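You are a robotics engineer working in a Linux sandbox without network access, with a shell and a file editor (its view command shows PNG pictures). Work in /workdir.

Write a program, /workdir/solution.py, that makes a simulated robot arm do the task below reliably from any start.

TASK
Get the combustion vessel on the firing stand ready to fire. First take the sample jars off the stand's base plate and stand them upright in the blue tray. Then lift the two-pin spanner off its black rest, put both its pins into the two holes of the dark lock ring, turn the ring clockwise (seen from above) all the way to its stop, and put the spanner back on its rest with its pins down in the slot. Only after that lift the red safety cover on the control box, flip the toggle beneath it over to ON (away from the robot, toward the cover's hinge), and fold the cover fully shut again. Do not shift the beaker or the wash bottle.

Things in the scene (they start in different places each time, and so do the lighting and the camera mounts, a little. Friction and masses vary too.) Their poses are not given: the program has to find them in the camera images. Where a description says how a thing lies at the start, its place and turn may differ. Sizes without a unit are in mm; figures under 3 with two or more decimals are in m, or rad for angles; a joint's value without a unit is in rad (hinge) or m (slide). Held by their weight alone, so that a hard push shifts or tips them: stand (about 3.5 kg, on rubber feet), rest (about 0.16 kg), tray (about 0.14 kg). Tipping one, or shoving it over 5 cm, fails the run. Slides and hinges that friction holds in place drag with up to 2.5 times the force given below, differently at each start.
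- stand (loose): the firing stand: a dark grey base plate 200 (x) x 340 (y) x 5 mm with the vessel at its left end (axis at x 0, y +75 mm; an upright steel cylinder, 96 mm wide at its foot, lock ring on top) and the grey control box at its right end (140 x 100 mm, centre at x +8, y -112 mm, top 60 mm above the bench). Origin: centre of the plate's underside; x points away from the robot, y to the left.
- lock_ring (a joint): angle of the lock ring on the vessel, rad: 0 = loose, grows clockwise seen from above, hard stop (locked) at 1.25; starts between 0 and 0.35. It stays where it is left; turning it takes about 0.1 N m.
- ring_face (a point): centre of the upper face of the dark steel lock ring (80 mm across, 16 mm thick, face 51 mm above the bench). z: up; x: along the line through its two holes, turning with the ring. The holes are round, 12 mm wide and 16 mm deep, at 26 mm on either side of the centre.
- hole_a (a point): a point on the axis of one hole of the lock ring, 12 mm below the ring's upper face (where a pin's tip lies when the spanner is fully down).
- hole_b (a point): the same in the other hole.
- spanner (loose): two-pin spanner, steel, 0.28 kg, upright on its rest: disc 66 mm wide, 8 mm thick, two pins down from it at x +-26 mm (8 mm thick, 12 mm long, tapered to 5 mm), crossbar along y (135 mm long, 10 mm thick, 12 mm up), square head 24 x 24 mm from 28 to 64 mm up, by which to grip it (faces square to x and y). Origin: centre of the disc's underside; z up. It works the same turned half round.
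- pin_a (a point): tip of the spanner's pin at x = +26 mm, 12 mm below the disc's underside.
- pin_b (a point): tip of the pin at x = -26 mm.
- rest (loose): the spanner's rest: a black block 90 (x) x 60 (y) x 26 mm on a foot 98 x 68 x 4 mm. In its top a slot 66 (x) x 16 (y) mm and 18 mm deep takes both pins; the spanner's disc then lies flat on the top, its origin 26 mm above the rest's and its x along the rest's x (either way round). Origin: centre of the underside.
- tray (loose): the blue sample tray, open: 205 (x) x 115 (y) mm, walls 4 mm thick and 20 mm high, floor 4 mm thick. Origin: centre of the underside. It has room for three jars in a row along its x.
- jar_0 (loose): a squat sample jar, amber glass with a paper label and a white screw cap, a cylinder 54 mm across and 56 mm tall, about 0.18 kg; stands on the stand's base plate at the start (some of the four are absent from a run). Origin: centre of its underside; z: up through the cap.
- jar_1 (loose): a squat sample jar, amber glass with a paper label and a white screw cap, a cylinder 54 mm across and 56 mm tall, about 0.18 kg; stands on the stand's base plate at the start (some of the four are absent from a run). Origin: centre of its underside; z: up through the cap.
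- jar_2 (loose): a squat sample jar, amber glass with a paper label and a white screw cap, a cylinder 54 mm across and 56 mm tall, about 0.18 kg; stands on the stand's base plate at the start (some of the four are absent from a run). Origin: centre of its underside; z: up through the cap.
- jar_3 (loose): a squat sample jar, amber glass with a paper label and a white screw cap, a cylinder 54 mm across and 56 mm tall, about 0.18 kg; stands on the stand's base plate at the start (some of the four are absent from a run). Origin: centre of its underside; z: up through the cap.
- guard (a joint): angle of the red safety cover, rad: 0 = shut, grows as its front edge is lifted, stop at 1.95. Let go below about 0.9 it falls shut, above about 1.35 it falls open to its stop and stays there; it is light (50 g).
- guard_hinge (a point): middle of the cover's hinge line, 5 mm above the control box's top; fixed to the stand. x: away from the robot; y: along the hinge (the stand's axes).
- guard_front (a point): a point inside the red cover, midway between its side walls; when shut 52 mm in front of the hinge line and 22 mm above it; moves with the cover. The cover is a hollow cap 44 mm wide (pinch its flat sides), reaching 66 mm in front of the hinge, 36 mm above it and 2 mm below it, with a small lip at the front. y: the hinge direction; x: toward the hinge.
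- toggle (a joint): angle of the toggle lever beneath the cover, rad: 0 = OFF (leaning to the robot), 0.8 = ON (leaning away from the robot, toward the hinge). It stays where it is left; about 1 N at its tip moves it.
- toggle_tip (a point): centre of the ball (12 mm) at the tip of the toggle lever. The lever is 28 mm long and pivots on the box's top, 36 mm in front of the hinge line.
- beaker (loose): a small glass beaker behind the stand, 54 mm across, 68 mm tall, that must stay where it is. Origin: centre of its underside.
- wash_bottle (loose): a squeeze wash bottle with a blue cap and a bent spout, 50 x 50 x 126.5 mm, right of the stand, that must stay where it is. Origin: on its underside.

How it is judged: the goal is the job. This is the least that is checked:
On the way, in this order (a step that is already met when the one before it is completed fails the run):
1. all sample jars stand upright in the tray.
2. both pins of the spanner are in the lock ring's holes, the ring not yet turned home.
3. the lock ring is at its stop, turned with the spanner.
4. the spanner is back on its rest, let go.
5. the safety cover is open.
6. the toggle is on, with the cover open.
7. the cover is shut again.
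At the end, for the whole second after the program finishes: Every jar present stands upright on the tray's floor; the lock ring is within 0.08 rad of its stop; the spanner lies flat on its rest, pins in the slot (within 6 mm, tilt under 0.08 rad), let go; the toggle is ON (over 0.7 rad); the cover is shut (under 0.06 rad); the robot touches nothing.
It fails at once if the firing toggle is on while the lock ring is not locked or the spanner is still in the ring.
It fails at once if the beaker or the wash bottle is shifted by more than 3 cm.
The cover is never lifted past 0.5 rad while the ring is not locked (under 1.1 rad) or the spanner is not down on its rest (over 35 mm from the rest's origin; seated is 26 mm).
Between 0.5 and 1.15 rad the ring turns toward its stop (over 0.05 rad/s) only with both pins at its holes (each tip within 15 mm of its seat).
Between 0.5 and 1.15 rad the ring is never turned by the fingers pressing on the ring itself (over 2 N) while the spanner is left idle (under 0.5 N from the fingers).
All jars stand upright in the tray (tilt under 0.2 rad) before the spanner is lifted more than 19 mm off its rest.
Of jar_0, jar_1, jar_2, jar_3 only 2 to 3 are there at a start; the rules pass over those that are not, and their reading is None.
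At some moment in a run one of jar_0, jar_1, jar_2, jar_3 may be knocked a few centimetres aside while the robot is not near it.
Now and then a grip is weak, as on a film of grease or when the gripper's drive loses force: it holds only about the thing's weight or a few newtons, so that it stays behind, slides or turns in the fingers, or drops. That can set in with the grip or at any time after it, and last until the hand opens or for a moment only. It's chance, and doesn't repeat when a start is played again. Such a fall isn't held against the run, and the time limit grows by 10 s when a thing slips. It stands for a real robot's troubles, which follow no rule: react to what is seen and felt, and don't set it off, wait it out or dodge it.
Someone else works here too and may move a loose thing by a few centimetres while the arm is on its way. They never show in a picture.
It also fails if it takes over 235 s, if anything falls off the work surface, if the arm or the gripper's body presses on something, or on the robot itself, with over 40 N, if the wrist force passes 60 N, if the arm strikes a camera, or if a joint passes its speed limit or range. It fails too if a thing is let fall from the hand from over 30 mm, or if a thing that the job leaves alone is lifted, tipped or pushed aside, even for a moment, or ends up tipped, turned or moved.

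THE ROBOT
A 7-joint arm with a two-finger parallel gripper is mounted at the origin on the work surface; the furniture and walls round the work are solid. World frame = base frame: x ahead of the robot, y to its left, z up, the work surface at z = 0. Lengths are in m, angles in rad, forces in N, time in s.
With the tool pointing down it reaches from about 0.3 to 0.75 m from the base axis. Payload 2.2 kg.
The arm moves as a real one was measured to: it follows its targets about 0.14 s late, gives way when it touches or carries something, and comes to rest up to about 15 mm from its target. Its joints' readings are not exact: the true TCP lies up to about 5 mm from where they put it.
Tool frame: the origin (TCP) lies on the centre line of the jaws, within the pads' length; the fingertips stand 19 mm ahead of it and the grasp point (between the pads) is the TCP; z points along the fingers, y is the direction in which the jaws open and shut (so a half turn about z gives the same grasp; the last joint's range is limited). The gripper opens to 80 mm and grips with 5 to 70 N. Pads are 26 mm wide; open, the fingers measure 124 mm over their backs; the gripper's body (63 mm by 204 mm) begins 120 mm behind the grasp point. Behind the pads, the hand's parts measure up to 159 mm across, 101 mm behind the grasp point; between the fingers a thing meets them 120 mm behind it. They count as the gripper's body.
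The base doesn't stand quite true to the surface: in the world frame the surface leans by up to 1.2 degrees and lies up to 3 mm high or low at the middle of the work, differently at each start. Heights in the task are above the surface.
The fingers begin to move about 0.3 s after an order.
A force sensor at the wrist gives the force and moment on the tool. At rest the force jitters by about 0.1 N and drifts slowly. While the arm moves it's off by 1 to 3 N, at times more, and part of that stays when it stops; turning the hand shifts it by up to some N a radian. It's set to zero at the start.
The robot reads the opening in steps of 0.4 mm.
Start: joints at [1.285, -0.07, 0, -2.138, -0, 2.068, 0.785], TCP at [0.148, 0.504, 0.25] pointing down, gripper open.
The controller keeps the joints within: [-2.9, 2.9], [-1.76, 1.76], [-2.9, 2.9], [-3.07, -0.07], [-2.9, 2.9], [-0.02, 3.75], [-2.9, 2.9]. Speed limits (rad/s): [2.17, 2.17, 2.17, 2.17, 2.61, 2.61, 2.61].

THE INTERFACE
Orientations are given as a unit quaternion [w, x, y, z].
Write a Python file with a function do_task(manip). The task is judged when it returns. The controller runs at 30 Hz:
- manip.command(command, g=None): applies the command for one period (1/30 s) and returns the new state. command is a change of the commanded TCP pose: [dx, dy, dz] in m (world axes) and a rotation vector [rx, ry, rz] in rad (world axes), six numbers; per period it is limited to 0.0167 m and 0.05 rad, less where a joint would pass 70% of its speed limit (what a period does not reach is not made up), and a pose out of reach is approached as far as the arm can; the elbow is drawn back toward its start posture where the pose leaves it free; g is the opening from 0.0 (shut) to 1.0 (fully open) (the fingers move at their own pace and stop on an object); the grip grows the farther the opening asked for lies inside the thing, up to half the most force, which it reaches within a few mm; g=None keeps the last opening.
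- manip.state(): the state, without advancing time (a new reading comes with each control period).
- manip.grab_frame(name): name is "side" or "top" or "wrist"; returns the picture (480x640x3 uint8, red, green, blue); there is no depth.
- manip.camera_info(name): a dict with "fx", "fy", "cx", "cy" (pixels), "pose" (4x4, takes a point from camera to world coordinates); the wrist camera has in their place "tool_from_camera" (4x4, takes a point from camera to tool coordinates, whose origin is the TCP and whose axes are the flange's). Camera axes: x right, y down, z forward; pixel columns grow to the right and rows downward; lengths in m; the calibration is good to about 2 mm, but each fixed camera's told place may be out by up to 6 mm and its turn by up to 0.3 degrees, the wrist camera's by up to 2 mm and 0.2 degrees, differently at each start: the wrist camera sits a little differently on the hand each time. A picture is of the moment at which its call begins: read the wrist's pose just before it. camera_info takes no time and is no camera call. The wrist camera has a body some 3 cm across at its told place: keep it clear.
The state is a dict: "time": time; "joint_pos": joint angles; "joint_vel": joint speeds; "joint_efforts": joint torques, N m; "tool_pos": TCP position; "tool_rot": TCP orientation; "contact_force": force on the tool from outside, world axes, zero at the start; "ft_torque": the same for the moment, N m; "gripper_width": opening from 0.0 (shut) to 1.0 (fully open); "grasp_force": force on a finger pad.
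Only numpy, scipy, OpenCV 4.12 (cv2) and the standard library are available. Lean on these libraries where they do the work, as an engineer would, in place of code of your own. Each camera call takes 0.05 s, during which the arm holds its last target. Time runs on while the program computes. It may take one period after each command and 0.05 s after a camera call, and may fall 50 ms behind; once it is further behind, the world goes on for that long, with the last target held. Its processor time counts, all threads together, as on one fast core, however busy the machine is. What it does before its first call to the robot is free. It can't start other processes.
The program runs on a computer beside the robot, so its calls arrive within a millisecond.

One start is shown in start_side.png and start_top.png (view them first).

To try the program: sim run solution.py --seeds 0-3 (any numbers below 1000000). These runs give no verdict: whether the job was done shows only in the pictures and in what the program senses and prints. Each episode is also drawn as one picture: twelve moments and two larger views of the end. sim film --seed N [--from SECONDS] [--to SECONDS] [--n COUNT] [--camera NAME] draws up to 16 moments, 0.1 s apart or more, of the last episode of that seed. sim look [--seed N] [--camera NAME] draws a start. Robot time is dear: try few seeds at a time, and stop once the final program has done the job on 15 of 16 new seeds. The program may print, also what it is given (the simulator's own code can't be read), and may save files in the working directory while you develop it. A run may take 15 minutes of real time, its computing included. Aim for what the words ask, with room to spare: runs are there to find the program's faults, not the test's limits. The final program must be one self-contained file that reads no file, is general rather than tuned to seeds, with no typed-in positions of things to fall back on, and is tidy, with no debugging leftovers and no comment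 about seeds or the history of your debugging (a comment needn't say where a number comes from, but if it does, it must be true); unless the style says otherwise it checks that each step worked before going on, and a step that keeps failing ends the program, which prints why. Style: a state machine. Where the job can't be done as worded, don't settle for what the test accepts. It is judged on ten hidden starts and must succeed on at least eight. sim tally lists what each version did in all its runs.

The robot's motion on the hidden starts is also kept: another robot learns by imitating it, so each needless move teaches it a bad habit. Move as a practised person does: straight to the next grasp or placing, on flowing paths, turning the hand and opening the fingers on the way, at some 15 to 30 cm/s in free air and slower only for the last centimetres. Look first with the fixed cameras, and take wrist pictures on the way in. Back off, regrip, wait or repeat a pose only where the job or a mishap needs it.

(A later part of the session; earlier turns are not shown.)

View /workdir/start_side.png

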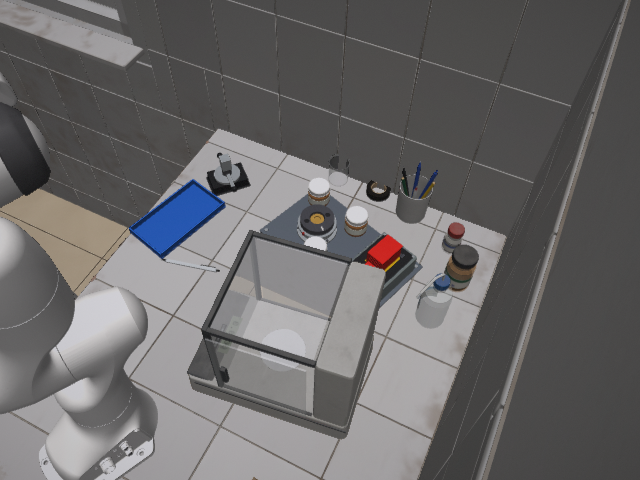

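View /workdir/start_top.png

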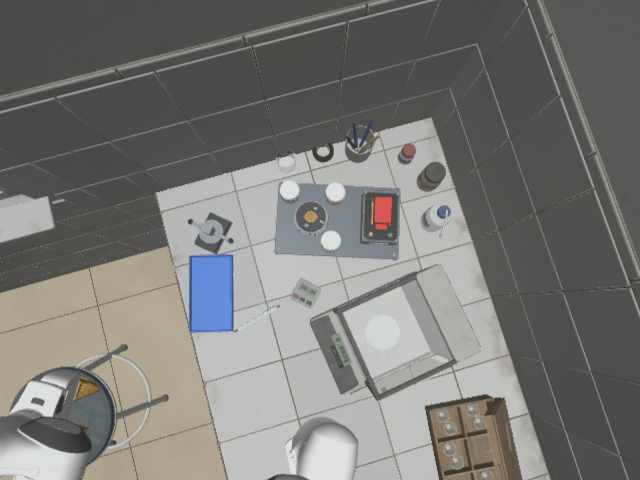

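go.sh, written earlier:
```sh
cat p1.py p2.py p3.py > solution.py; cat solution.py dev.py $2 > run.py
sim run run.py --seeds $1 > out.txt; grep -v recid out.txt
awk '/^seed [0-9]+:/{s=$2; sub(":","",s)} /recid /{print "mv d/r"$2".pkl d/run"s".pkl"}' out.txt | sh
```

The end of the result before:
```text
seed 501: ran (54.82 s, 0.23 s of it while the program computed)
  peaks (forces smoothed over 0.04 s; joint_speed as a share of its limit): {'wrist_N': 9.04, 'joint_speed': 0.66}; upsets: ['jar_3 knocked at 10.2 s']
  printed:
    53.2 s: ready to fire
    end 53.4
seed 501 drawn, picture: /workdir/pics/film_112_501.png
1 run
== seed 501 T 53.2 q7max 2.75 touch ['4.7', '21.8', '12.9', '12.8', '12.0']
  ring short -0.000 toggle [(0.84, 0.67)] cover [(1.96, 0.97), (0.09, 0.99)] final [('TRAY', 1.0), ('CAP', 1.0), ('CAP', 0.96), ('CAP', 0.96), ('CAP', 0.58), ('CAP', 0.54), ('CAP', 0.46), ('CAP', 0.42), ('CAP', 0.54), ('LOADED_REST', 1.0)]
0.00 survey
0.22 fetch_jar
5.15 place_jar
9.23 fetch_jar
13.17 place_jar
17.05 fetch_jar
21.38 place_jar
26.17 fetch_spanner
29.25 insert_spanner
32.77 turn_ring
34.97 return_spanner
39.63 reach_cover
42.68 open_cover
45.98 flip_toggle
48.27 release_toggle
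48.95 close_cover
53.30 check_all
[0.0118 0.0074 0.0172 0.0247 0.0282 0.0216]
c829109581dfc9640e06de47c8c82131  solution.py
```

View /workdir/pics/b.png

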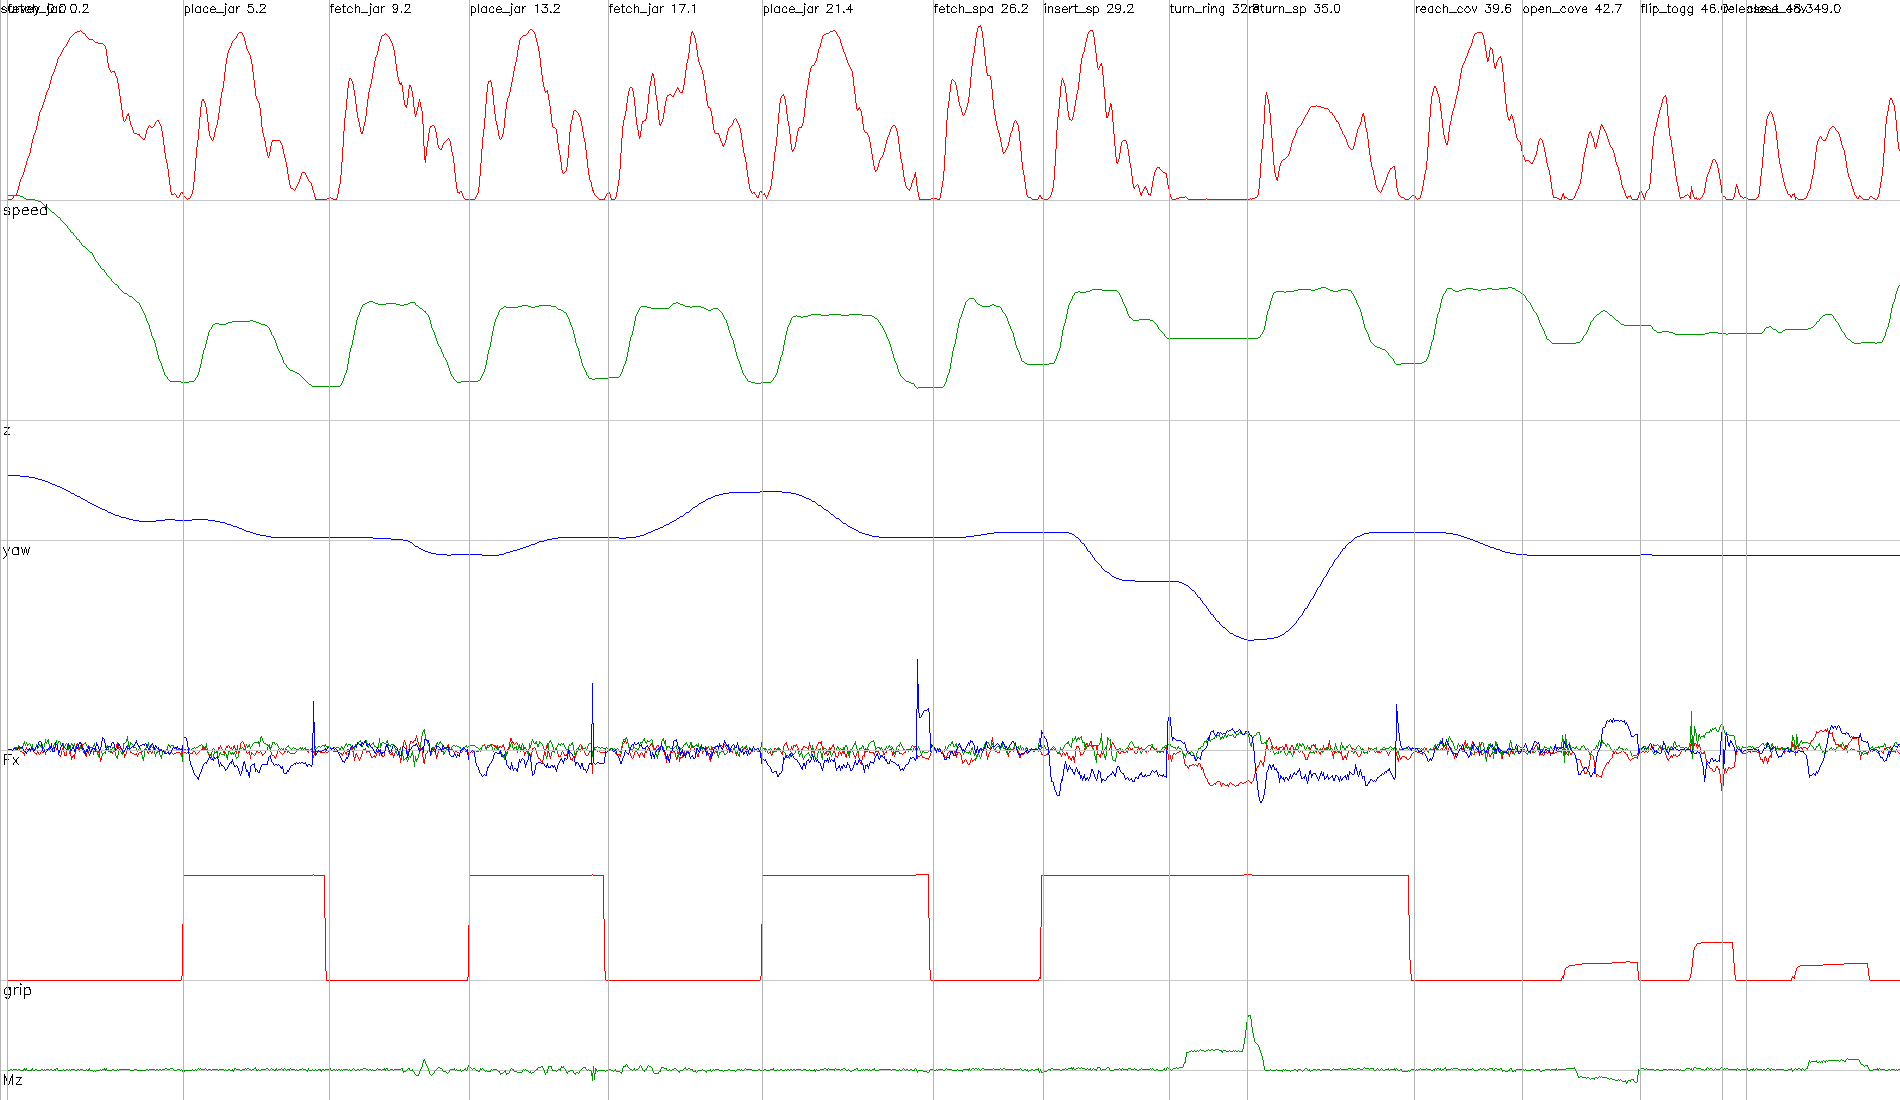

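```bash
cd /workdir && md5sum solution.py && cat p1.py p2.py p3.py p4.py | md5sum && time sim run solution.py --seeds 600-603 2>&1 | tail -80
```

```text
c829109581dfc9640e06de47c8c82131  solution.py
c829109581dfc9640e06de47c8c82131  -
seed 600: ran (49.73 s, 0.23 s of it while the program computed)
  peaks (forces smoothed over 0.04 s; joint_speed as a share of its limit): {'wrist_N': 9.69, 'joint_speed': 0.44}; upsets: ['jar_2 knocked at 18.3 s']
  printed:
    39.1 s, release_toggle: the toggle is not seen to be on
    40.7 s, flip_toggle: the fingers did not close on the thing
    41.3 s, release_toggle: the toggle is not seen to be on
    48.3 s: ready to fire
seed 601: ran (46.11 s, 0.34 s of it while the program computed)
  peaks (forces smoothed over 0.04 s; joint_speed as a share of its limit): {'wrist_N': 9.72, 'joint_speed': 0.46}; upsets: ['jar_1 knocked at 35.2 s']
  printed:
    44.7 s: ready to fire
seed 602: ran (44.04 s, 0.21 s of it while the program computed)
  peaks (forces smoothed over 0.04 s; joint_speed as a share of its limit): {'wrist_N': 6.62, 'joint_speed': 0.38}
  printed:
    42.6 s: ready to fire
seed 603: ran (42.48 s, 0.12 s of it while the program computed)
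  peaks (forces smoothed over 0.04 s; joint_speed as a share of its limit): {'wrist_N': 7.88, 'joint_speed': 0.37}
  printed:
    41.1 s: ready to fire
seed 600 drawn, picture: /workdir/pics/film_116_600.png
seed 601 drawn, picture: /workdir/pics/film_116_601.png
seed 602 drawn, picture: /workdir/pics/film_116_602.png
seed 603 drawn, picture: /workdir/pics/film_116_603.png
4 run

real	1m55.576s
user	0m0.100s
sys	0m0.048s
```

```bash
cd /workdir && sim film --seed 600 --from 35 --to 44 --n 16 --camera wrist; cat p4.py; cat dev.py go.sh an.py
```

View /workdir/pics/film_116_600.png

```text
picture: /workdir/pics/part_1_600.png
# ---------------------------------------------------------------- the job

# Opening of the fingers on the way in, and place of the TCP on the thing.
JAR_OPENING, JAR_GRIP = 0.072, pose(z=0.044)
FALLEN_GRIP = pose(x=0.032, z=0.010)
SPANNER_OPENING, SPANNER_GRIP = 0.050, pose(z=0.046)
COVER_OPENING, COVER_GRIP = 0.064, pose(x=-0.050, z=0.023)
TOGGLE_GRIP = pose(x=-0.002, z=0.011)
LOOKING_HEIGHT = 0.125
FIRM_GRIP = 27.0    # a sound full grip presses with 35 N
LIGHT_GRIP = 2.0    # just carries a jar
PIN_PLAY = 0.10     # turn of the spanner before its pins bear on the ring, rad
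STOP_TORQUE = 0.55  # N m
MAX_TRIES = 6
Hold = namedtuple("Hold", "width place resume")


class Mishap(Exception):
    """A step went wrong in a way that the given state (default: the same one) can put right.

    place is where to look for a thing that has gone astray (default: under the hand).
    """

    def __init__(self, why, state=None, place=None):
        super().__init__(why)
        self.state, self.place = state, place


def last_joint(at, yaw):
    """Angle of the arm's last joint with the hand pointing down."""
    return np.pi / 4 + np.arctan2(at[Y], at[X]) - yaw


class Job:
    """The state machine. Each state is a method that returns the next state, or None at the end.

    survey -> (fetch_jar -> place_jar) for each jar -> fetch_spanner -> insert_spanner -> turn_ring
    -> return_spanner -> reach_cover -> open_cover -> flip_toggle -> release_toggle -> close_cover
    -> check_all. A Mishap repeats a state or leads to regrip, find_jar, right_jar or find_spanner.
    """

    def __init__(self, manip):
        self.arm = Arm(manip)
        self.scene = None
        self.held = None     # pose of the carried thing in the hand frame
        self.hold = None     # where the carried thing last had support
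        self.lost_at = None  # where to look for a thing that has gone astray
        self.spanner_astray = False
        self.ring_turned = False
        self.toggle_on = False

    def run(self):
        state, mishaps = self.survey, Counter()
        while state:
            try:
                state = state()
            except Mishap as mishap:
                print(f"{self.arm.time:.1f} s, {state.__name__}: {mishap}")
                mishaps[state] += 1
                if mishaps[state] >= MAX_TRIES:
                    raise Failure(f"{state.__name__} keeps failing: {mishap}") from None
                self.lost_at = self.arm.hand.copy() if mishap.place is None else mishap.place
                self.arm.watch = None
                self.arm.halt([Z])
                state = mishap.state or state

    def next_errand(self):
        if self.scene.waiting:
            return self.fetch_jar
        if not self.ring_turned or self.spanner_astray:
            return self.fetch_spanner
        return self.check_all if self.toggle_on else self.reach_cover

    # -- moves shared by the states

    def way_left(self):
        left = self.arm.goal - self.arm.reference
        return max(np.hypot(left[X], left[Y]), 0.08 * abs(left[YAW]))

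    def set_off(self, aim, lowest, hang=TIP_AHEAD, radius=0.06):
        """Start to rise and, once clear, to cross over to above the aim.

        hang and radius say how far the hand and its load reach below and round the TCP.
        """
        arm = self.arm
        clear = self.scene.highest_between(arm.hand, aim, radius) + hang
        height = max(lowest, clear + 0.02)
        arm.move_z(height, at_least=stroke_time(aim - arm.goal) if arm.goal[Z] > height else 0.0)
        lifted = min(arm.hand[Z] + 0.006, height - 0.015)
        arm.run(lambda: arm.reference[Z] > clear - 0.02 and arm.hand[Z] > lifted, 1.0)
        arm.compliant = False
        arm.move(aim, LEVEL_AXES)

    def approach(self, aim, look, gate, tolerance, looks=(0.06,), lowest=LOOKING_HEIGHT, **reach):
        """Sweep over to the pose aim() and start down, correcting by look(view) on the way in.

        Pictures are taken at the distances in looks and on arrival. Returns True once the hand
        is lined up and sinking to gate m above the aim, False if no picture showed the thing.
        """
        arm = self.arm
        self.set_off(aim(), max(lowest, aim()[Z] + gate), **reach)
        seen = False
        for distance in looks:
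            arm.run(lambda: self.way_left() < distance)
            seen = look(arm.wrist_view()) or seen
            arm.move(aim(), LEVEL_AXES, at_least=min(arm.time_left, 0.6))
            arm.tick()
        arm.run(lambda: self.way_left() < 0.03)
        arm.move_z(aim()[Z] + gate)
        for _ in range(3):
            arm.run(lambda: self.way_left() < 0.006)
            if not (look(arm.wrist_view()) or seen):
                return False
            correction = apart(aim(), arm.goal)
            arm.move(aim() + pose(z=gate))
            arm.tick()
            if correction < 0.01:
                break
        arm.run(lambda: self.lined_up(tolerance), 2.0)
        return True

    def lined_up(self, tolerance):
        arm = self.arm
        return (self.way_left() < 2 * tolerance and arm.reference[Z] - arm.goal[Z] < 6 * tolerance
                and np.hypot(*arm.error[:2]) < tolerance and np.abs(arm.error[3:]).max() < 10 * tolerance)

    def overview(self, place, hang=TIP_AHEAD, ahead=(0.055, 0.0)):
        """Rise to where a place, so far ahead of the hand, is in clear view and take a picture."""
        arm = self.arm
        yaw = np.clip(arm.hand[YAW], -0.6, 0.9)
        self.set_off(pose(*place[:2] - turned(np.array(ahead), yaw), 0, yaw), 0.23, hang)
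        arm.run(grace=0.3)
        return arm.wrist_view()

    def sink(self, z, speed, force, until=None):
        """Go down to z; True if something pushes back with the given force before that."""
        arm = self.arm
        before = arm.wrench(8)[Z]
        arm.move_z(z, speed=speed)
        arm.run(lambda: arm.wrench()[Z] - before > force or (until and until()), 0.3)
        touched = arm.wrench()[Z] - before > force
        if touched:
            arm.compliant = True
            arm.halt([X, Y, Z])
        return touched

    def come_down(self, z):
        """Lower the open fingers round a thing; returns just in time to order them shut."""
        if self.sink(z, 0.12, 7.0, lambda: self.arm.time_left < 0.12):
            raise Mishap("the fingers came down on something")

    def close_on(self, width, squeeze, force, retry=None):
        """Close the fingers to squeeze m inside a thing and wait for the force on the pads."""
        arm = self.arm
        arm.opening = width - squeeze
        before = arm.wrench(8)[Z]
        arm.run(lambda: arm.width < width + 0.004 or arm.wrench()[Z] - before > 10.0, 1.2)
        arm.compliant = True
        if arm.width > width + 0.004:
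            raise Mishap("the fingers are caught on something", retry)
        arm.run(lambda: arm.state["grasp_force"] >= force and arm.width < width + 0.0005, 0.6)
        if abs(arm.width - width) > 0.005 or arm.state["grasp_force"] < min(force, 1.0):
            raise Mishap("the fingers did not close on the thing", retry)

    def grip(self, width, retry=None):
        self.close_on(width, 0.010, 15.0, retry)

    def pinch(self, width, retry=None):
        """Hold so lightly that the thing can pivot between the pads."""
        self.close_on(width, 0.00055, 2.0, retry)

    def keep_hold(self, width, resume, find):
        """Watch the grip: renew it if it weakens before the thing is away, find the thing if lost."""
        arm = self.arm
        supported = arm.compliant
        self.hold = Hold(width, arm.hand.copy(), resume)
        forces = deque([np.inf], maxlen=2)

        def watch():
            nonlocal supported
            supported = supported and apart(arm.hand, self.hold.place) < 0.005
            forces.append(arm.state["grasp_force"])
            if arm.width < width - 0.0055:
                raise Mishap("the thing slipped out of the fingers", find)
            if supported and max(forces) < FIRM_GRIP:
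                raise Mishap("the grip is weak", self.regrip)

        arm.watch = watch

    def let_go(self, opening):
        """Order the fingers open and wait until they are off the thing."""
        arm = self.arm
        arm.watch, arm.opening = None, opening
        free = min(arm.width + 0.004, opening - 0.002)
        arm.run(lambda: arm.width > free, 1.2)

    def hand_for(self, thing):
        """The hand pose that puts the carried thing at the given pose."""
        hand = compose(thing, inverse(self.held))
        hand[YAW] = thing[YAW] + wrap(hand[YAW] - thing[YAW])
        return hand

    # -- first look and fresh hold

    def survey(self):
        self.scene = Scene(self.arm.top_view())
        return self.next_errand()

    def regrip(self):
        """Set the thing back on its support and take a fresh hold."""
        arm, hold = self.arm, self.hold
        arm.move(hold.place, [X, Y])
        self.sink(hold.place[Z], 0.08, 7.0, lambda: arm.time_left < 0.2)
        self.let_go(hold.width + 0.012)
        self.grip(hold.width, self.find_jar if hold.width > HEAD_WIDTH else self.find_spanner)
        self.held[Z] += hold.place[Z] - arm.hand[Z]
        return hold.resume

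    # -- jars

    def jar_stance(self, jar, leans):
        """The hand's pose at a jar: clear of everything first, then with least leaning and turning."""
        arm, scene, at = self.arm, self.scene, jar + JAR_GRIP
        yaws = np.arange(-1.5, 1.9, 0.05)
        yaws = yaws[np.abs(last_joint(at, yaws)) < 2.6]
        hands = np.array([[pose(*at[:3], yaw, lean) for yaw in yaws] for lean in leans])
        way_in = np.linspace(arm.reference, hands, 5)[2:]
        room = scene.furniture_gap(way_in).min(axis=0)
        if room.max() < 0.003:
            raise Failure("the hand cannot get at a jar's place without striking the furniture")
        reluctance = 1.5 if apart(arm.goal, at) < 0.02 else 0.4
        cost = ((shortfall(scene.finger_gap(at, yaws, JAR_OPENING, jar), 0.012) / 0.004) ** 2
                + (shortfall(room, 0.016) / 0.005) ** 2 + 1000 * (room < 0.003) - 8 * hands[..., PITCH]
                + reluctance * np.abs(yaws - arm.goal[YAW]) + 0.7 * np.abs(yaws - scene.tray[YAW]))
        return hands.reshape(-1, 6)[cost.argmin()]

    def fetch_jar(self):
        arm, scene = self.arm, self.scene
        jar = min(scene.waiting, key=lambda j: apart(j, scene.tray))

        def aim():
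            return self.jar_stance(jar, (0.0, -0.15, -0.3, -0.45))

        def look(view):
            scene.see_ring(view)
            return any(j is jar for j in scene.see_jars(view, scene.waiting, scene.placed))

        self.let_go(JAR_OPENING)
        if not self.approach(aim, look, JAR_HEIGHT - JAR_GRIP[Z] + TIP_AHEAD + 0.010, 0.005):
            scene.waiting = [j for j in scene.waiting if j is not jar]
            raise Mishap("the jar is not where it was", self.find_jar)
        self.come_down(aim()[Z])
        self.grip(2 * JAR_RADIUS)
        self.held = compose(inverse(arm.hand), pose(*jar[:3], arm.hand[YAW])) * pose(1, 0, 1, pitch=1)
        scene.waiting = [j for j in scene.waiting if j is not jar]
        return self.place_jar

    def place_jar(self):
        """Stand the jar in the tray, easing its neighbours aside if a knock has left too little room."""
        arm, scene, aside = self.arm, self.scene, pose()

        def aim():
            nonlocal aside
            spot = compose(scene.tray, scene.free_spot(len(scene.waiting) + 1))
            spot[YAW] = self.jar_stance(spot, [-self.held[PITCH]])[YAW]
            aside = scene.sidestep(spot)
            return self.hand_for(spot + aside)

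        def look(view):
            view.hide([JAR_BODY], compose(view.hand, self.held), 6)
            seen = scene.see_tray(view)
            if scene.placed:
                scene.see_jars(view, scene.placed, scene.waiting)
            return seen

        self.keep_hold(2 * JAR_RADIUS, self.place_jar, self.find_jar)
        gate = JAR_HEIGHT + 0.008 if scene.placed else TRAY_TOP + 0.012
        if not self.approach(aim, look, gate, 0.004, lowest=0.10, hang=-self.held[Z], radius=0.057):
            look(self.overview(scene.tray, -self.held[Z]))
            raise Mishap("the tray is not where it was")
        floor = self.hand_for(scene.tray)[Z] + TRAY_WALL
        if aside.any() and not self.sink(floor + TRAY_TOP + 0.004, 0.10, 7.0, lambda: arm.time_left < 0.2):
            arm.move(arm.goal - aside, [X, Y], speed=0.04)
            arm.run(grace=0.2)
        # Down briskly, then gently until the floor is felt; a weak grip slides instead of feeling it.
        if not (self.sink(floor + 0.012, 0.14, 7.0, lambda: arm.time_left < 0.35)
                or self.sink(floor - 0.014, 0.035, 3.0) or arm.state["grasp_force"] < FIRM_GRIP
                or self.sink(floor - 0.035, 0.035, 3.0)):
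            raise Mishap("the jar did not meet the tray's floor")
        if arm.hand[Z] > floor + 0.012 and arm.state["grasp_force"] > FIRM_GRIP:
            self.held[Z] -= min(arm.hand[Z] - floor, 0.025)  # the jar may have slid down in the fingers
            look(self.overview(scene.tray, -self.held[Z]))
            raise Mishap("the jar met something above the tray's floor")
        self.let_go(JAR_OPENING)
        jar, score = arm.wrist_view().search(CAP, compose(arm.hand, self.held) * pose(1, 1, 1), 0.016)[0]
        jar[Z] = scene.tray[Z] + TRAY_WALL
        if score < 0.6 or not scene.in_tray(jar):
            raise Mishap("the jar is not seen to stand in the tray", self.find_jar)
        scene.placed.append(jar)
        return self.next_errand()

    def find_jar(self):
        """Look for a jar that is unaccounted for: where it went missing, then along its way."""
        scene = self.scene
        self.let_go(JAR_OPENING)
        for place in (self.lost_at, scene.tray, (scene.tray + scene.ring) / 2, scene.ring):
            view = self.overview(place)
            scene.see_tray(view)
            if scene.placed:
                scene.see_jars(view, scene.placed, scene.waiting)
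            jar = scene.stray_jar(view, place)
            if jar is not None:
                (scene.placed if scene.in_tray(jar) else scene.waiting).append(jar)
                return self.next_errand()
            jar = scene.fallen_jar(view, place)
            if jar is not None:
                raise Mishap("the jar has fallen over", self.right_jar, jar)
        raise Failure("a jar is missing and is not to be seen anywhere")

    def right_jar(self):
        """Lift a fallen jar by a light pinch on its cap's rim so that it swings upright; set it down."""
        arm, scene = self.arm, self.scene

        def hold_lightly():
            arm.opening += 0.00025 * PERIOD * (arm.state["grasp_force"] - LIGHT_GRIP)

        jar = scene.fallen_jar(self.overview(self.lost_at, ahead=CAMERA_ON_HAND), self.lost_at)
        if jar is None:
            raise Mishap("the fallen jar has rolled on", self.find_jar)
< truncated lines 331-359 >
...min(np.abs(leans) + 40 * shortfall(-joint, -2.78) + 500 * shortfall(gap, 0.010))]

    def fetch_spanner(self):
        arm, scene = self.arm, self.scene
        lean = pose(pitch=self.spanner_lean())

        def aim():
            return compose(scene.spanner, SPANNER_GRIP + lean)

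        def look(view):
            arm.opening = SPANNER_OPENING
            return self.spanner_astray or scene.see_rest(view, loaded=True)

        if arm.opening < SPANNER_OPENING:
            self.let_go(SPANNER_OPENING)
        if not self.approach(aim, look, SPANNER_HEIGHT - SPANNER_GRIP[Z] + TIP_AHEAD + 0.010, 0.005):
            raise Mishap("the spanner is not where it was", self.find_spanner)
        self.come_down(aim()[Z])
        self.grip(HEAD_WIDTH, self.find_spanner)
        self.held = compose(inverse(arm.hand), scene.spanner) * pose(1, 0, 1, pitch=1)
        self.see_held_spanner(arm.wrist_view())
        if not self.spanner_astray:  # with the hand at rest, this picture gives the seat's height best
            scene.rest[Z] = compose(arm.hand, self.held)[Z] - REST_TOP
        scene.spanner = None
        return self.return_spanner if self.ring_turned else self.insert_spanner

    def see_held_spanner(self, view):
        """Measure how the spanner sits in the fingers, then mask it in the picture."""
        spanner, score = view.refine(SPANNER, compose(view.hand, self.held),
                                     pose(0.005, 0.003, 0.008, 0.03), (14, 6, 2.5))
        if score > 0.5:
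            self.held = compose(inverse(view.hand), with_head_tilt(view, spanner, 12))
        view.hide(SPANNER_STEEL + KNOBS, compose(view.hand, self.held))

    def seat_spanner(self, name, seat, see, looks):
        """Carry the spanner to the pose seat() and lower its pins until its disc lies there."""
        arm = self.arm

        def look(view):
            self.see_held_spanner(view)
            return see(view)

        hang = PIN_LENGTH - self.held[Z]
        if not self.approach(lambda: self.hand_for(seat()), look, PIN_LENGTH + 0.010, 0.002, looks,
                             hang=hang, radius=0.085):
            look(self.overview(seat(), hang))
            raise Mishap(f"the {name} is not where it was")
        down = self.hand_for(seat())[Z]
        touched = self.sink(down - 0.012, 0.045, 4.5)
        if not touched and arm.state["grasp_force"] < FIRM_GRIP:
            self.hold = self.hold._replace(place=arm.hand + pose(z=down - arm.hand[Z]))
            raise Mishap("the spanner slides in the fingers", self.regrip)
        if not touched or arm.hand[Z] > down + 0.0075:
            look(self.overview(seat(), hang))
            raise Mishap(f"the pins did not go into the {name}")

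    def insert_spanner(self):
        scene = self.scene
        self.keep_hold(HEAD_WIDTH, self.insert_spanner, self.find_spanner)
        self.seat_spanner("ring", lambda: scene.ring, scene.see_ring, (0.09, 0.04))
        return self.turn_ring

    def turn_ring(self):
        """Turn briskly to near the stop, then slowly until the stop is felt, and ease off."""
        arm, scene = self.arm, self.scene
        self.keep_hold(HEAD_WIDTH, self.turn_ring, self.find_spanner)
        start, axis = arm.goal, compose(arm.hand, self.held)[:2]

        def path(angle):
            return pose(*axis + turned(start[:2] - axis, -angle), yaw=-angle)

        def to_stop():
            return wrap(compose(arm.hand, self.held)[YAW] - scene.locked_yaw) + PIN_PLAY

        before = arm.wrench(4)[5]
        brisk = max(to_stop() - 0.10, 0.0)
        duration = max(1.7 * brisk, 0.1)
        scene.ring_measured = False
        arm.follow(lambda u: path(u * brisk), duration)
        arm.follow(lambda u: path(brisk + u * 0.26), 1.5, delay=0.7 * duration)
        try:
            stopped = arm.run(lambda: arm.wrench()[5] - before > STOP_TORQUE, 0.3)
        finally:
            scene.ring[YAW] = scene.locked_yaw + max(to_stop(), 0.0)
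        arm.halt([YAW])
        arm.move(arm.goal + pose(yaw=0.04), [YAW])
        if not stopped or to_stop() > 0.12:
            raise Mishap("the ring's stop was not felt where it should be", self.insert_spanner)
        self.ring_turned = True
        return self.return_spanner

    def return_spanner(self):
        arm, scene = self.arm, self.scene
        self.keep_hold(HEAD_WIDTH, self.return_spanner, self.find_spanner)
        self.seat_spanner("rest", lambda: scene.seat, lambda view: scene.see_rest(view, loaded=False), ())
        self.let_go(COVER_OPENING)
        scene.spanner, self.spanner_astray = scene.seat, False
        spanner, score = arm.wrist_view().refine(SPANNER, scene.seat, pose(0.005, 0.005, 0.005, 0.05))
        if score < 0.5 or not self.on_rest(spanner):
            raise Mishap("the spanner does not lie on its rest", self.find_spanner)
        return self.next_errand()

    def on_rest(self, spanner):
        seat = self.scene.seat
        return apart(spanner, seat) < 0.005 and abs(spanner[Z] - seat[Z]) < 0.006

    def find_spanner(self):
        """Look for the spanner: where it went missing, then along its way."""
        scene = self.scene
        self.let_go(SPANNER_OPENING)
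        for place in (self.lost_at, (scene.ring + scene.rest) / 2, scene.ring, scene.rest):
            view = self.overview(place)
            scene.spanner = scene.stray_spanner(view, place)
            if scene.spanner is not None:
                break
        else:
            raise Failure("the spanner is not to be seen with its head up anywhere")
        view.hide(SPANNER_STEEL + KNOBS, scene.spanner)
        scene.see_rest(view, loaded=False)
        self.spanner_astray = not self.on_rest(scene.spanner)
        return self.next_errand()

    # -- cover and toggle

    def reach_cover(self):
        """Go to the cover, and see on the way that the ring is at its stop."""
        scene = self.scene

        def look(view):
            scene.see_ring(view)
            return scene.see_cover(view)

        self.let_go(COVER_OPENING)
        if not self.approach(lambda: self.cover_grip(0.0), look, 0.042, 0.005, (0.18, 0.05), lowest=0.145):
            look(self.overview(scene.hinge))
            raise Mishap("the cover is not where it was")
        if not scene.ring_is_locked():
            if not scene.see_ring(self.overview(scene.ring)) or scene.ring_is_locked():
                raise Mishap("the ring was not clearly seen on the way")
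            self.ring_turned = False
            raise Mishap("the ring is short of its stop", self.fetch_spanner)
        return self.open_cover

    def cover_grip(self, angle):
        grip = compose(self.scene.hinge + pose(pitch=angle), COVER_GRIP)
        return pose(*grip[:3], self.scene.hinge[YAW])

    def swing_cover(self, end):
        """Pinch the cover, which the open fingers straddle, and carry it round its hinge."""
        arm, start = self.arm, self.scene.cover
        self.let_go(COVER_OPENING)
        arm.run(lambda: arm.width > COVER_WIDTH + 0.006, 1.0)
        arm.compliant = False
        arm.move(self.cover_grip(start), speed=0.18)
        arm.run(lambda: arm.time_left < 0.15)
        self.pinch(COVER_WIDTH)
        arm.follow(lambda u: self.cover_grip(start + u * (end - start)), 1.6)
        arm.run(grace=0.1)
        arm.halt([X, Y, Z])
        self.let_go(COVER_OPENING)
        arm.compliant = False

    def open_cover(self):
        self.swing_cover(COVER_STOP)
        return self.flip_toggle

    def toggle_grip(self, angle):
        pivot = compose(self.scene.hinge, pose(*TOGGLE_PIVOT, pitch=angle - TOGGLE_TRAVEL / 2))
        return compose(pose(*compose(pivot, pose(z=TOGGLE_LENGTH))[:3], self.scene.hinge[YAW]), TOGGLE_GRIP)

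    def flip_toggle(self):
        """Pinch the toggle's ball and push it over until its stop is felt."""
        arm, scene = self.arm, self.scene
        arm.compliant = False
        arm.move(self.toggle_grip(scene.toggle), speed=0.18)
        arm.run(lambda: self.way_left() < 0.04)
        if not scene.see_cover_angle(arm.wrist_view(), COVER_STOP) or scene.cover < 1.7:
            raise Mishap("the cover did not stay open", self.open_cover)
        self.close_on(TOGGLE_BALL, 0.0045, 2.5, self.release_toggle)
        before = arm.wrench(4)[:2]
        forward = turned(np.array([1.0, 0.0]), scene.hinge[YAW])
        arm.move(compose(self.toggle_grip(TOGGLE_TRAVEL), pose(x=0.013)), speed=0.07)
        arm.run(lambda: (before - arm.wrench()[:2]) @ forward > 5.5, 0.2)
        arm.halt([X, Y])
        return self.release_toggle

    def release_toggle(self):
        arm, scene = self.arm, self.scene
        self.let_go(COVER_OPENING)
        arm.run(lambda: arm.width > 0.036, 1.0)
        if not scene.see_toggle(arm.wrist_view()) or scene.toggle < 0.72:
            raise Mishap("the toggle is not seen to be on", self.flip_toggle)
        self.toggle_on = True
        return self.close_cover

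    def close_cover(self):
        arm, scene = self.arm, self.scene
        self.swing_cover(-0.08)
        arm.move_z(arm.goal[Z] + 0.07)
        arm.run()
        if not scene.see_cover_angle(arm.wrist_view(), 0.0) or scene.cover > 0.2:
            raise Mishap("the cover is not shut")
        return self.check_all

    def check_all(self):
        """See from above that nothing was upset while the hand was at the control box."""
        scene, view = self.scene, self.arm.top_view()
        if not scene.see_tray(view):
            raise Mishap("the tray is not to be seen")
        standing = [j for j in scene.see_jars(view, scene.placed, []) if scene.in_tray(j, 0.007)]
        if len(standing) < len(scene.placed):
            scene.placed = standing
            raise Mishap("a jar no longer stands in the tray", self.find_jar, scene.tray)
        if not scene.see_rest(view, loaded=True):
            raise Mishap("the spanner is no longer on its rest", self.find_spanner, scene.rest)
        print(f"{self.arm.time:.1f} s: ready to fire")
        return None


def do_task(manip):
    try:
        Job(manip).run()
    except Failure as failure:
        print(f"Stopped: {failure}")


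# ======== development recorder (not part of the solution)
import pickle, os, time as _t, traceback
np.set_printoptions(precision=4,suppress=True,linewidth=200)
class Rec:
    def __init__(s,m): s.m=m; s.log=[]; s.pics=[]; s.ev=[]; s.job=None; s.name=''
    def state(s): return s.m.state()
    def camera_info(s,n): return s.m.camera_info(n)
    def grab_frame(s,n):
        st=s.m.state(); im=s.m.grab_frame(n); s.pics.append(dict(name=n,state=st,im=im,info=s.m.camera_info(n),phase=s.name,fits=[])); return im
    def command(s,c,g=None):
        a=s.job.arm
        if 'HOOK' in globals(): g=HOOK(s,g)
        st=s.m.command(c,g); s.log.append(dict(st,ref=a.reference.copy(),trim=a.trim.copy(),g=g,phase=s.name,comp=a.compliant)); return st
_do=do_task
def do_task(m):
    r=Rec(m)
    oi=Job.__init__
    def ini(self,mm): oi(self,mm); r.job=self
    Job.__init__=ini
    def wrapf(n,f):
        def g(self,*a,**k):
            r.name=n; r.ev.append((r.state()['time'],n)); return f(self,*a,**k)
        g.__name__=n; return g
    src=list(vars(Job))
    for n in src[src.index('survey'):]:
        f=getattr(Job,n)
        if callable(f) and f.__code__.co_argcount==1 and not n.endswith(('_lean',)): setattr(Job,n,wrapf(n,f))
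    names={id(v):k for k,v in globals().items() if isinstance(v,Model)}
    orf=View.refine
    def rf(self,model,start,*a,**k):
        x=orf(self,model,start,*a,**k); r.pics[-1]['fits'].append((names.get(id(model),'RING'),x.pose.copy(),x.score)); return x
    View.refine=rf
    osk=Job.sink
    def sk(self,z,*a,**k):
        x=osk(self,z,*a,**k)
        if x: r.ev.append((self.arm.time,'touch %.1f mm above target; off %s'%((self.arm.hand[Z]-z)*1e3,((self.arm.hand-self.arm.goal)*1e3).round(1))))
        return x
    Job.sink=sk
    try: _do(r)
    except Exception: traceback.print_exc(file=__import__('sys').stdout)
    r.name='END'; print('end %.1f'%m.state()['time'])
    for c in ('wrist','side'): r.grab_frame(c)
    n=int.from_bytes(os.urandom(3),'big'); print('recid',n)
    pickle.dump(dict(log=r.log,pics=r.pics,ev=r.ev),open('d/r%d.pkl'%n,'wb'))
cat p1.py p2.py p3.py p4.py > solution.py; cat solution.py dev.py $2 > run.py
sim run run.py --seeds $1 > out.txt; grep -v recid out.txt
awk '/^seed [0-9]+:/{s=$2; sub(":","",s)} /recid /{print "mv d/r"$2".pkl d/run"s".pkl"}' out.txt | sh
import sys,pickle
from solution import *
import solution as S
np.set_printoptions(precision=4,suppress=True,linewidth=220)
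def load(s): return pickle.load(open(f'd/run{s}.pkl','rb'))
def view(p): return wrist_view(p['im'],p['info'],p['state']) if p['name']=='wrist' else View(p['im'],p['info'],p['info']['pose'])
def sheet(D,idx,cols=5,f=.6):
    ims=[]
    for i in idx:
        p=D['pics'][i];v=view(p);im=p['im'][:,:,::-1].copy()
        for n,po,sc in p['fits']:
            pts,_=v.outline(getattr(S,n),po)
            for a in v.project(pts,po): cv2.circle(im,tuple(np.int32(a+.5)),1,(0,255,0) if sc>.55 else (0,0,255),-1)
        cv2.putText(im,'%d %.1f %s'%(i,p['state']['time'],p['phase']),(5,25),0,.8,(255,0,255),2);ims.append(cv2.resize(im,None,fx=f,fy=f,interpolation=cv2.INTER_AREA))
    while len(ims)%cols: ims.append(ims[0]*0)
    cv2.imwrite('pics/a.png',np.vstack([np.hstack(ims[i:i+cols]) for i in range(0,len(ims),cols)]))
def trace(D,a,b,k=2):
    for l in [l for l in D['log'] if a<=l['time']<=b][::k]:
        h=hand_pose(l);print('%.2f'%l['time'],l['phase'][:8],int(l['comp']),(h*1e3).round(1),((l['ref']-h)*1e3).round(1),l['contact_force'].round(1),'%.2f w%.1f g%.1f F%.1f'%(l['ft_torque'][2],l['gripper_width']*80,l['g']*80,l['grasp_force']))
def plot(D):
    L=D['log'];t=np.array([l['time'] for l in L]);H=np.array([hand_pose(l) for l in L]);sp=np.linalg.norm(np.gradient(H[:,:3],t,axis=0),axis=1);W=1900;k=W/t[-1]
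    im=np.full((1100,W,3),255,np.uint8);F=np.array([l['contact_force'] for l in L])
    rows=[(sp*600,200,'speed'),(H[:,2]*900,420,'z'),(H[:,3]*50,540,'yaw'),(F[:,0]*8,750,'Fx'),(F[:,1]*8,750,''),(F[:,2]*8,750,''),(np.array([l['grasp_force'] for l in L])*3,980,'grip'),(np.array([l['ft_torque'][2] for l in L])*80,1070,'Mz')]
    for j,(y,o,n) in enumerate(rows):
        cv2.line(im,(0,o),(W,o),(200,200,200));cv2.polylines(im,[np.c_[t*k,o-y].astype(np.int32)],False,[(0,0,255),(0,150,0),(255,0,0)][j%3]);cv2.putText(im,n,(2,o+14),0,.5,(0,0,0))
    for tt,n in D['ev']:
        if ' ' not in n: cv2.line(im,(int(tt*k),0),(int(tt*k),1100),(180,180,180));cv2.putText(im,'%s %.1f'%(n[:9],tt),(int(tt*k),12),0,.4,(0,0,0))
    cv2.imwrite('pics/b.png',im)
if __name__=='__main__':
    D=load(sys.argv[1])
    for e in D['ev']: print('%.2f'%e[0],e[1])
    for i,p in enumerate(D['pics']):
        for n,po,sc in p['fits']: print(i,'%.1f'%p['state']['time'],n,(po*1e3).round(1),'%.2f'%sc)
    sheet(D,range(len(D['pics'])));plot(D)
```

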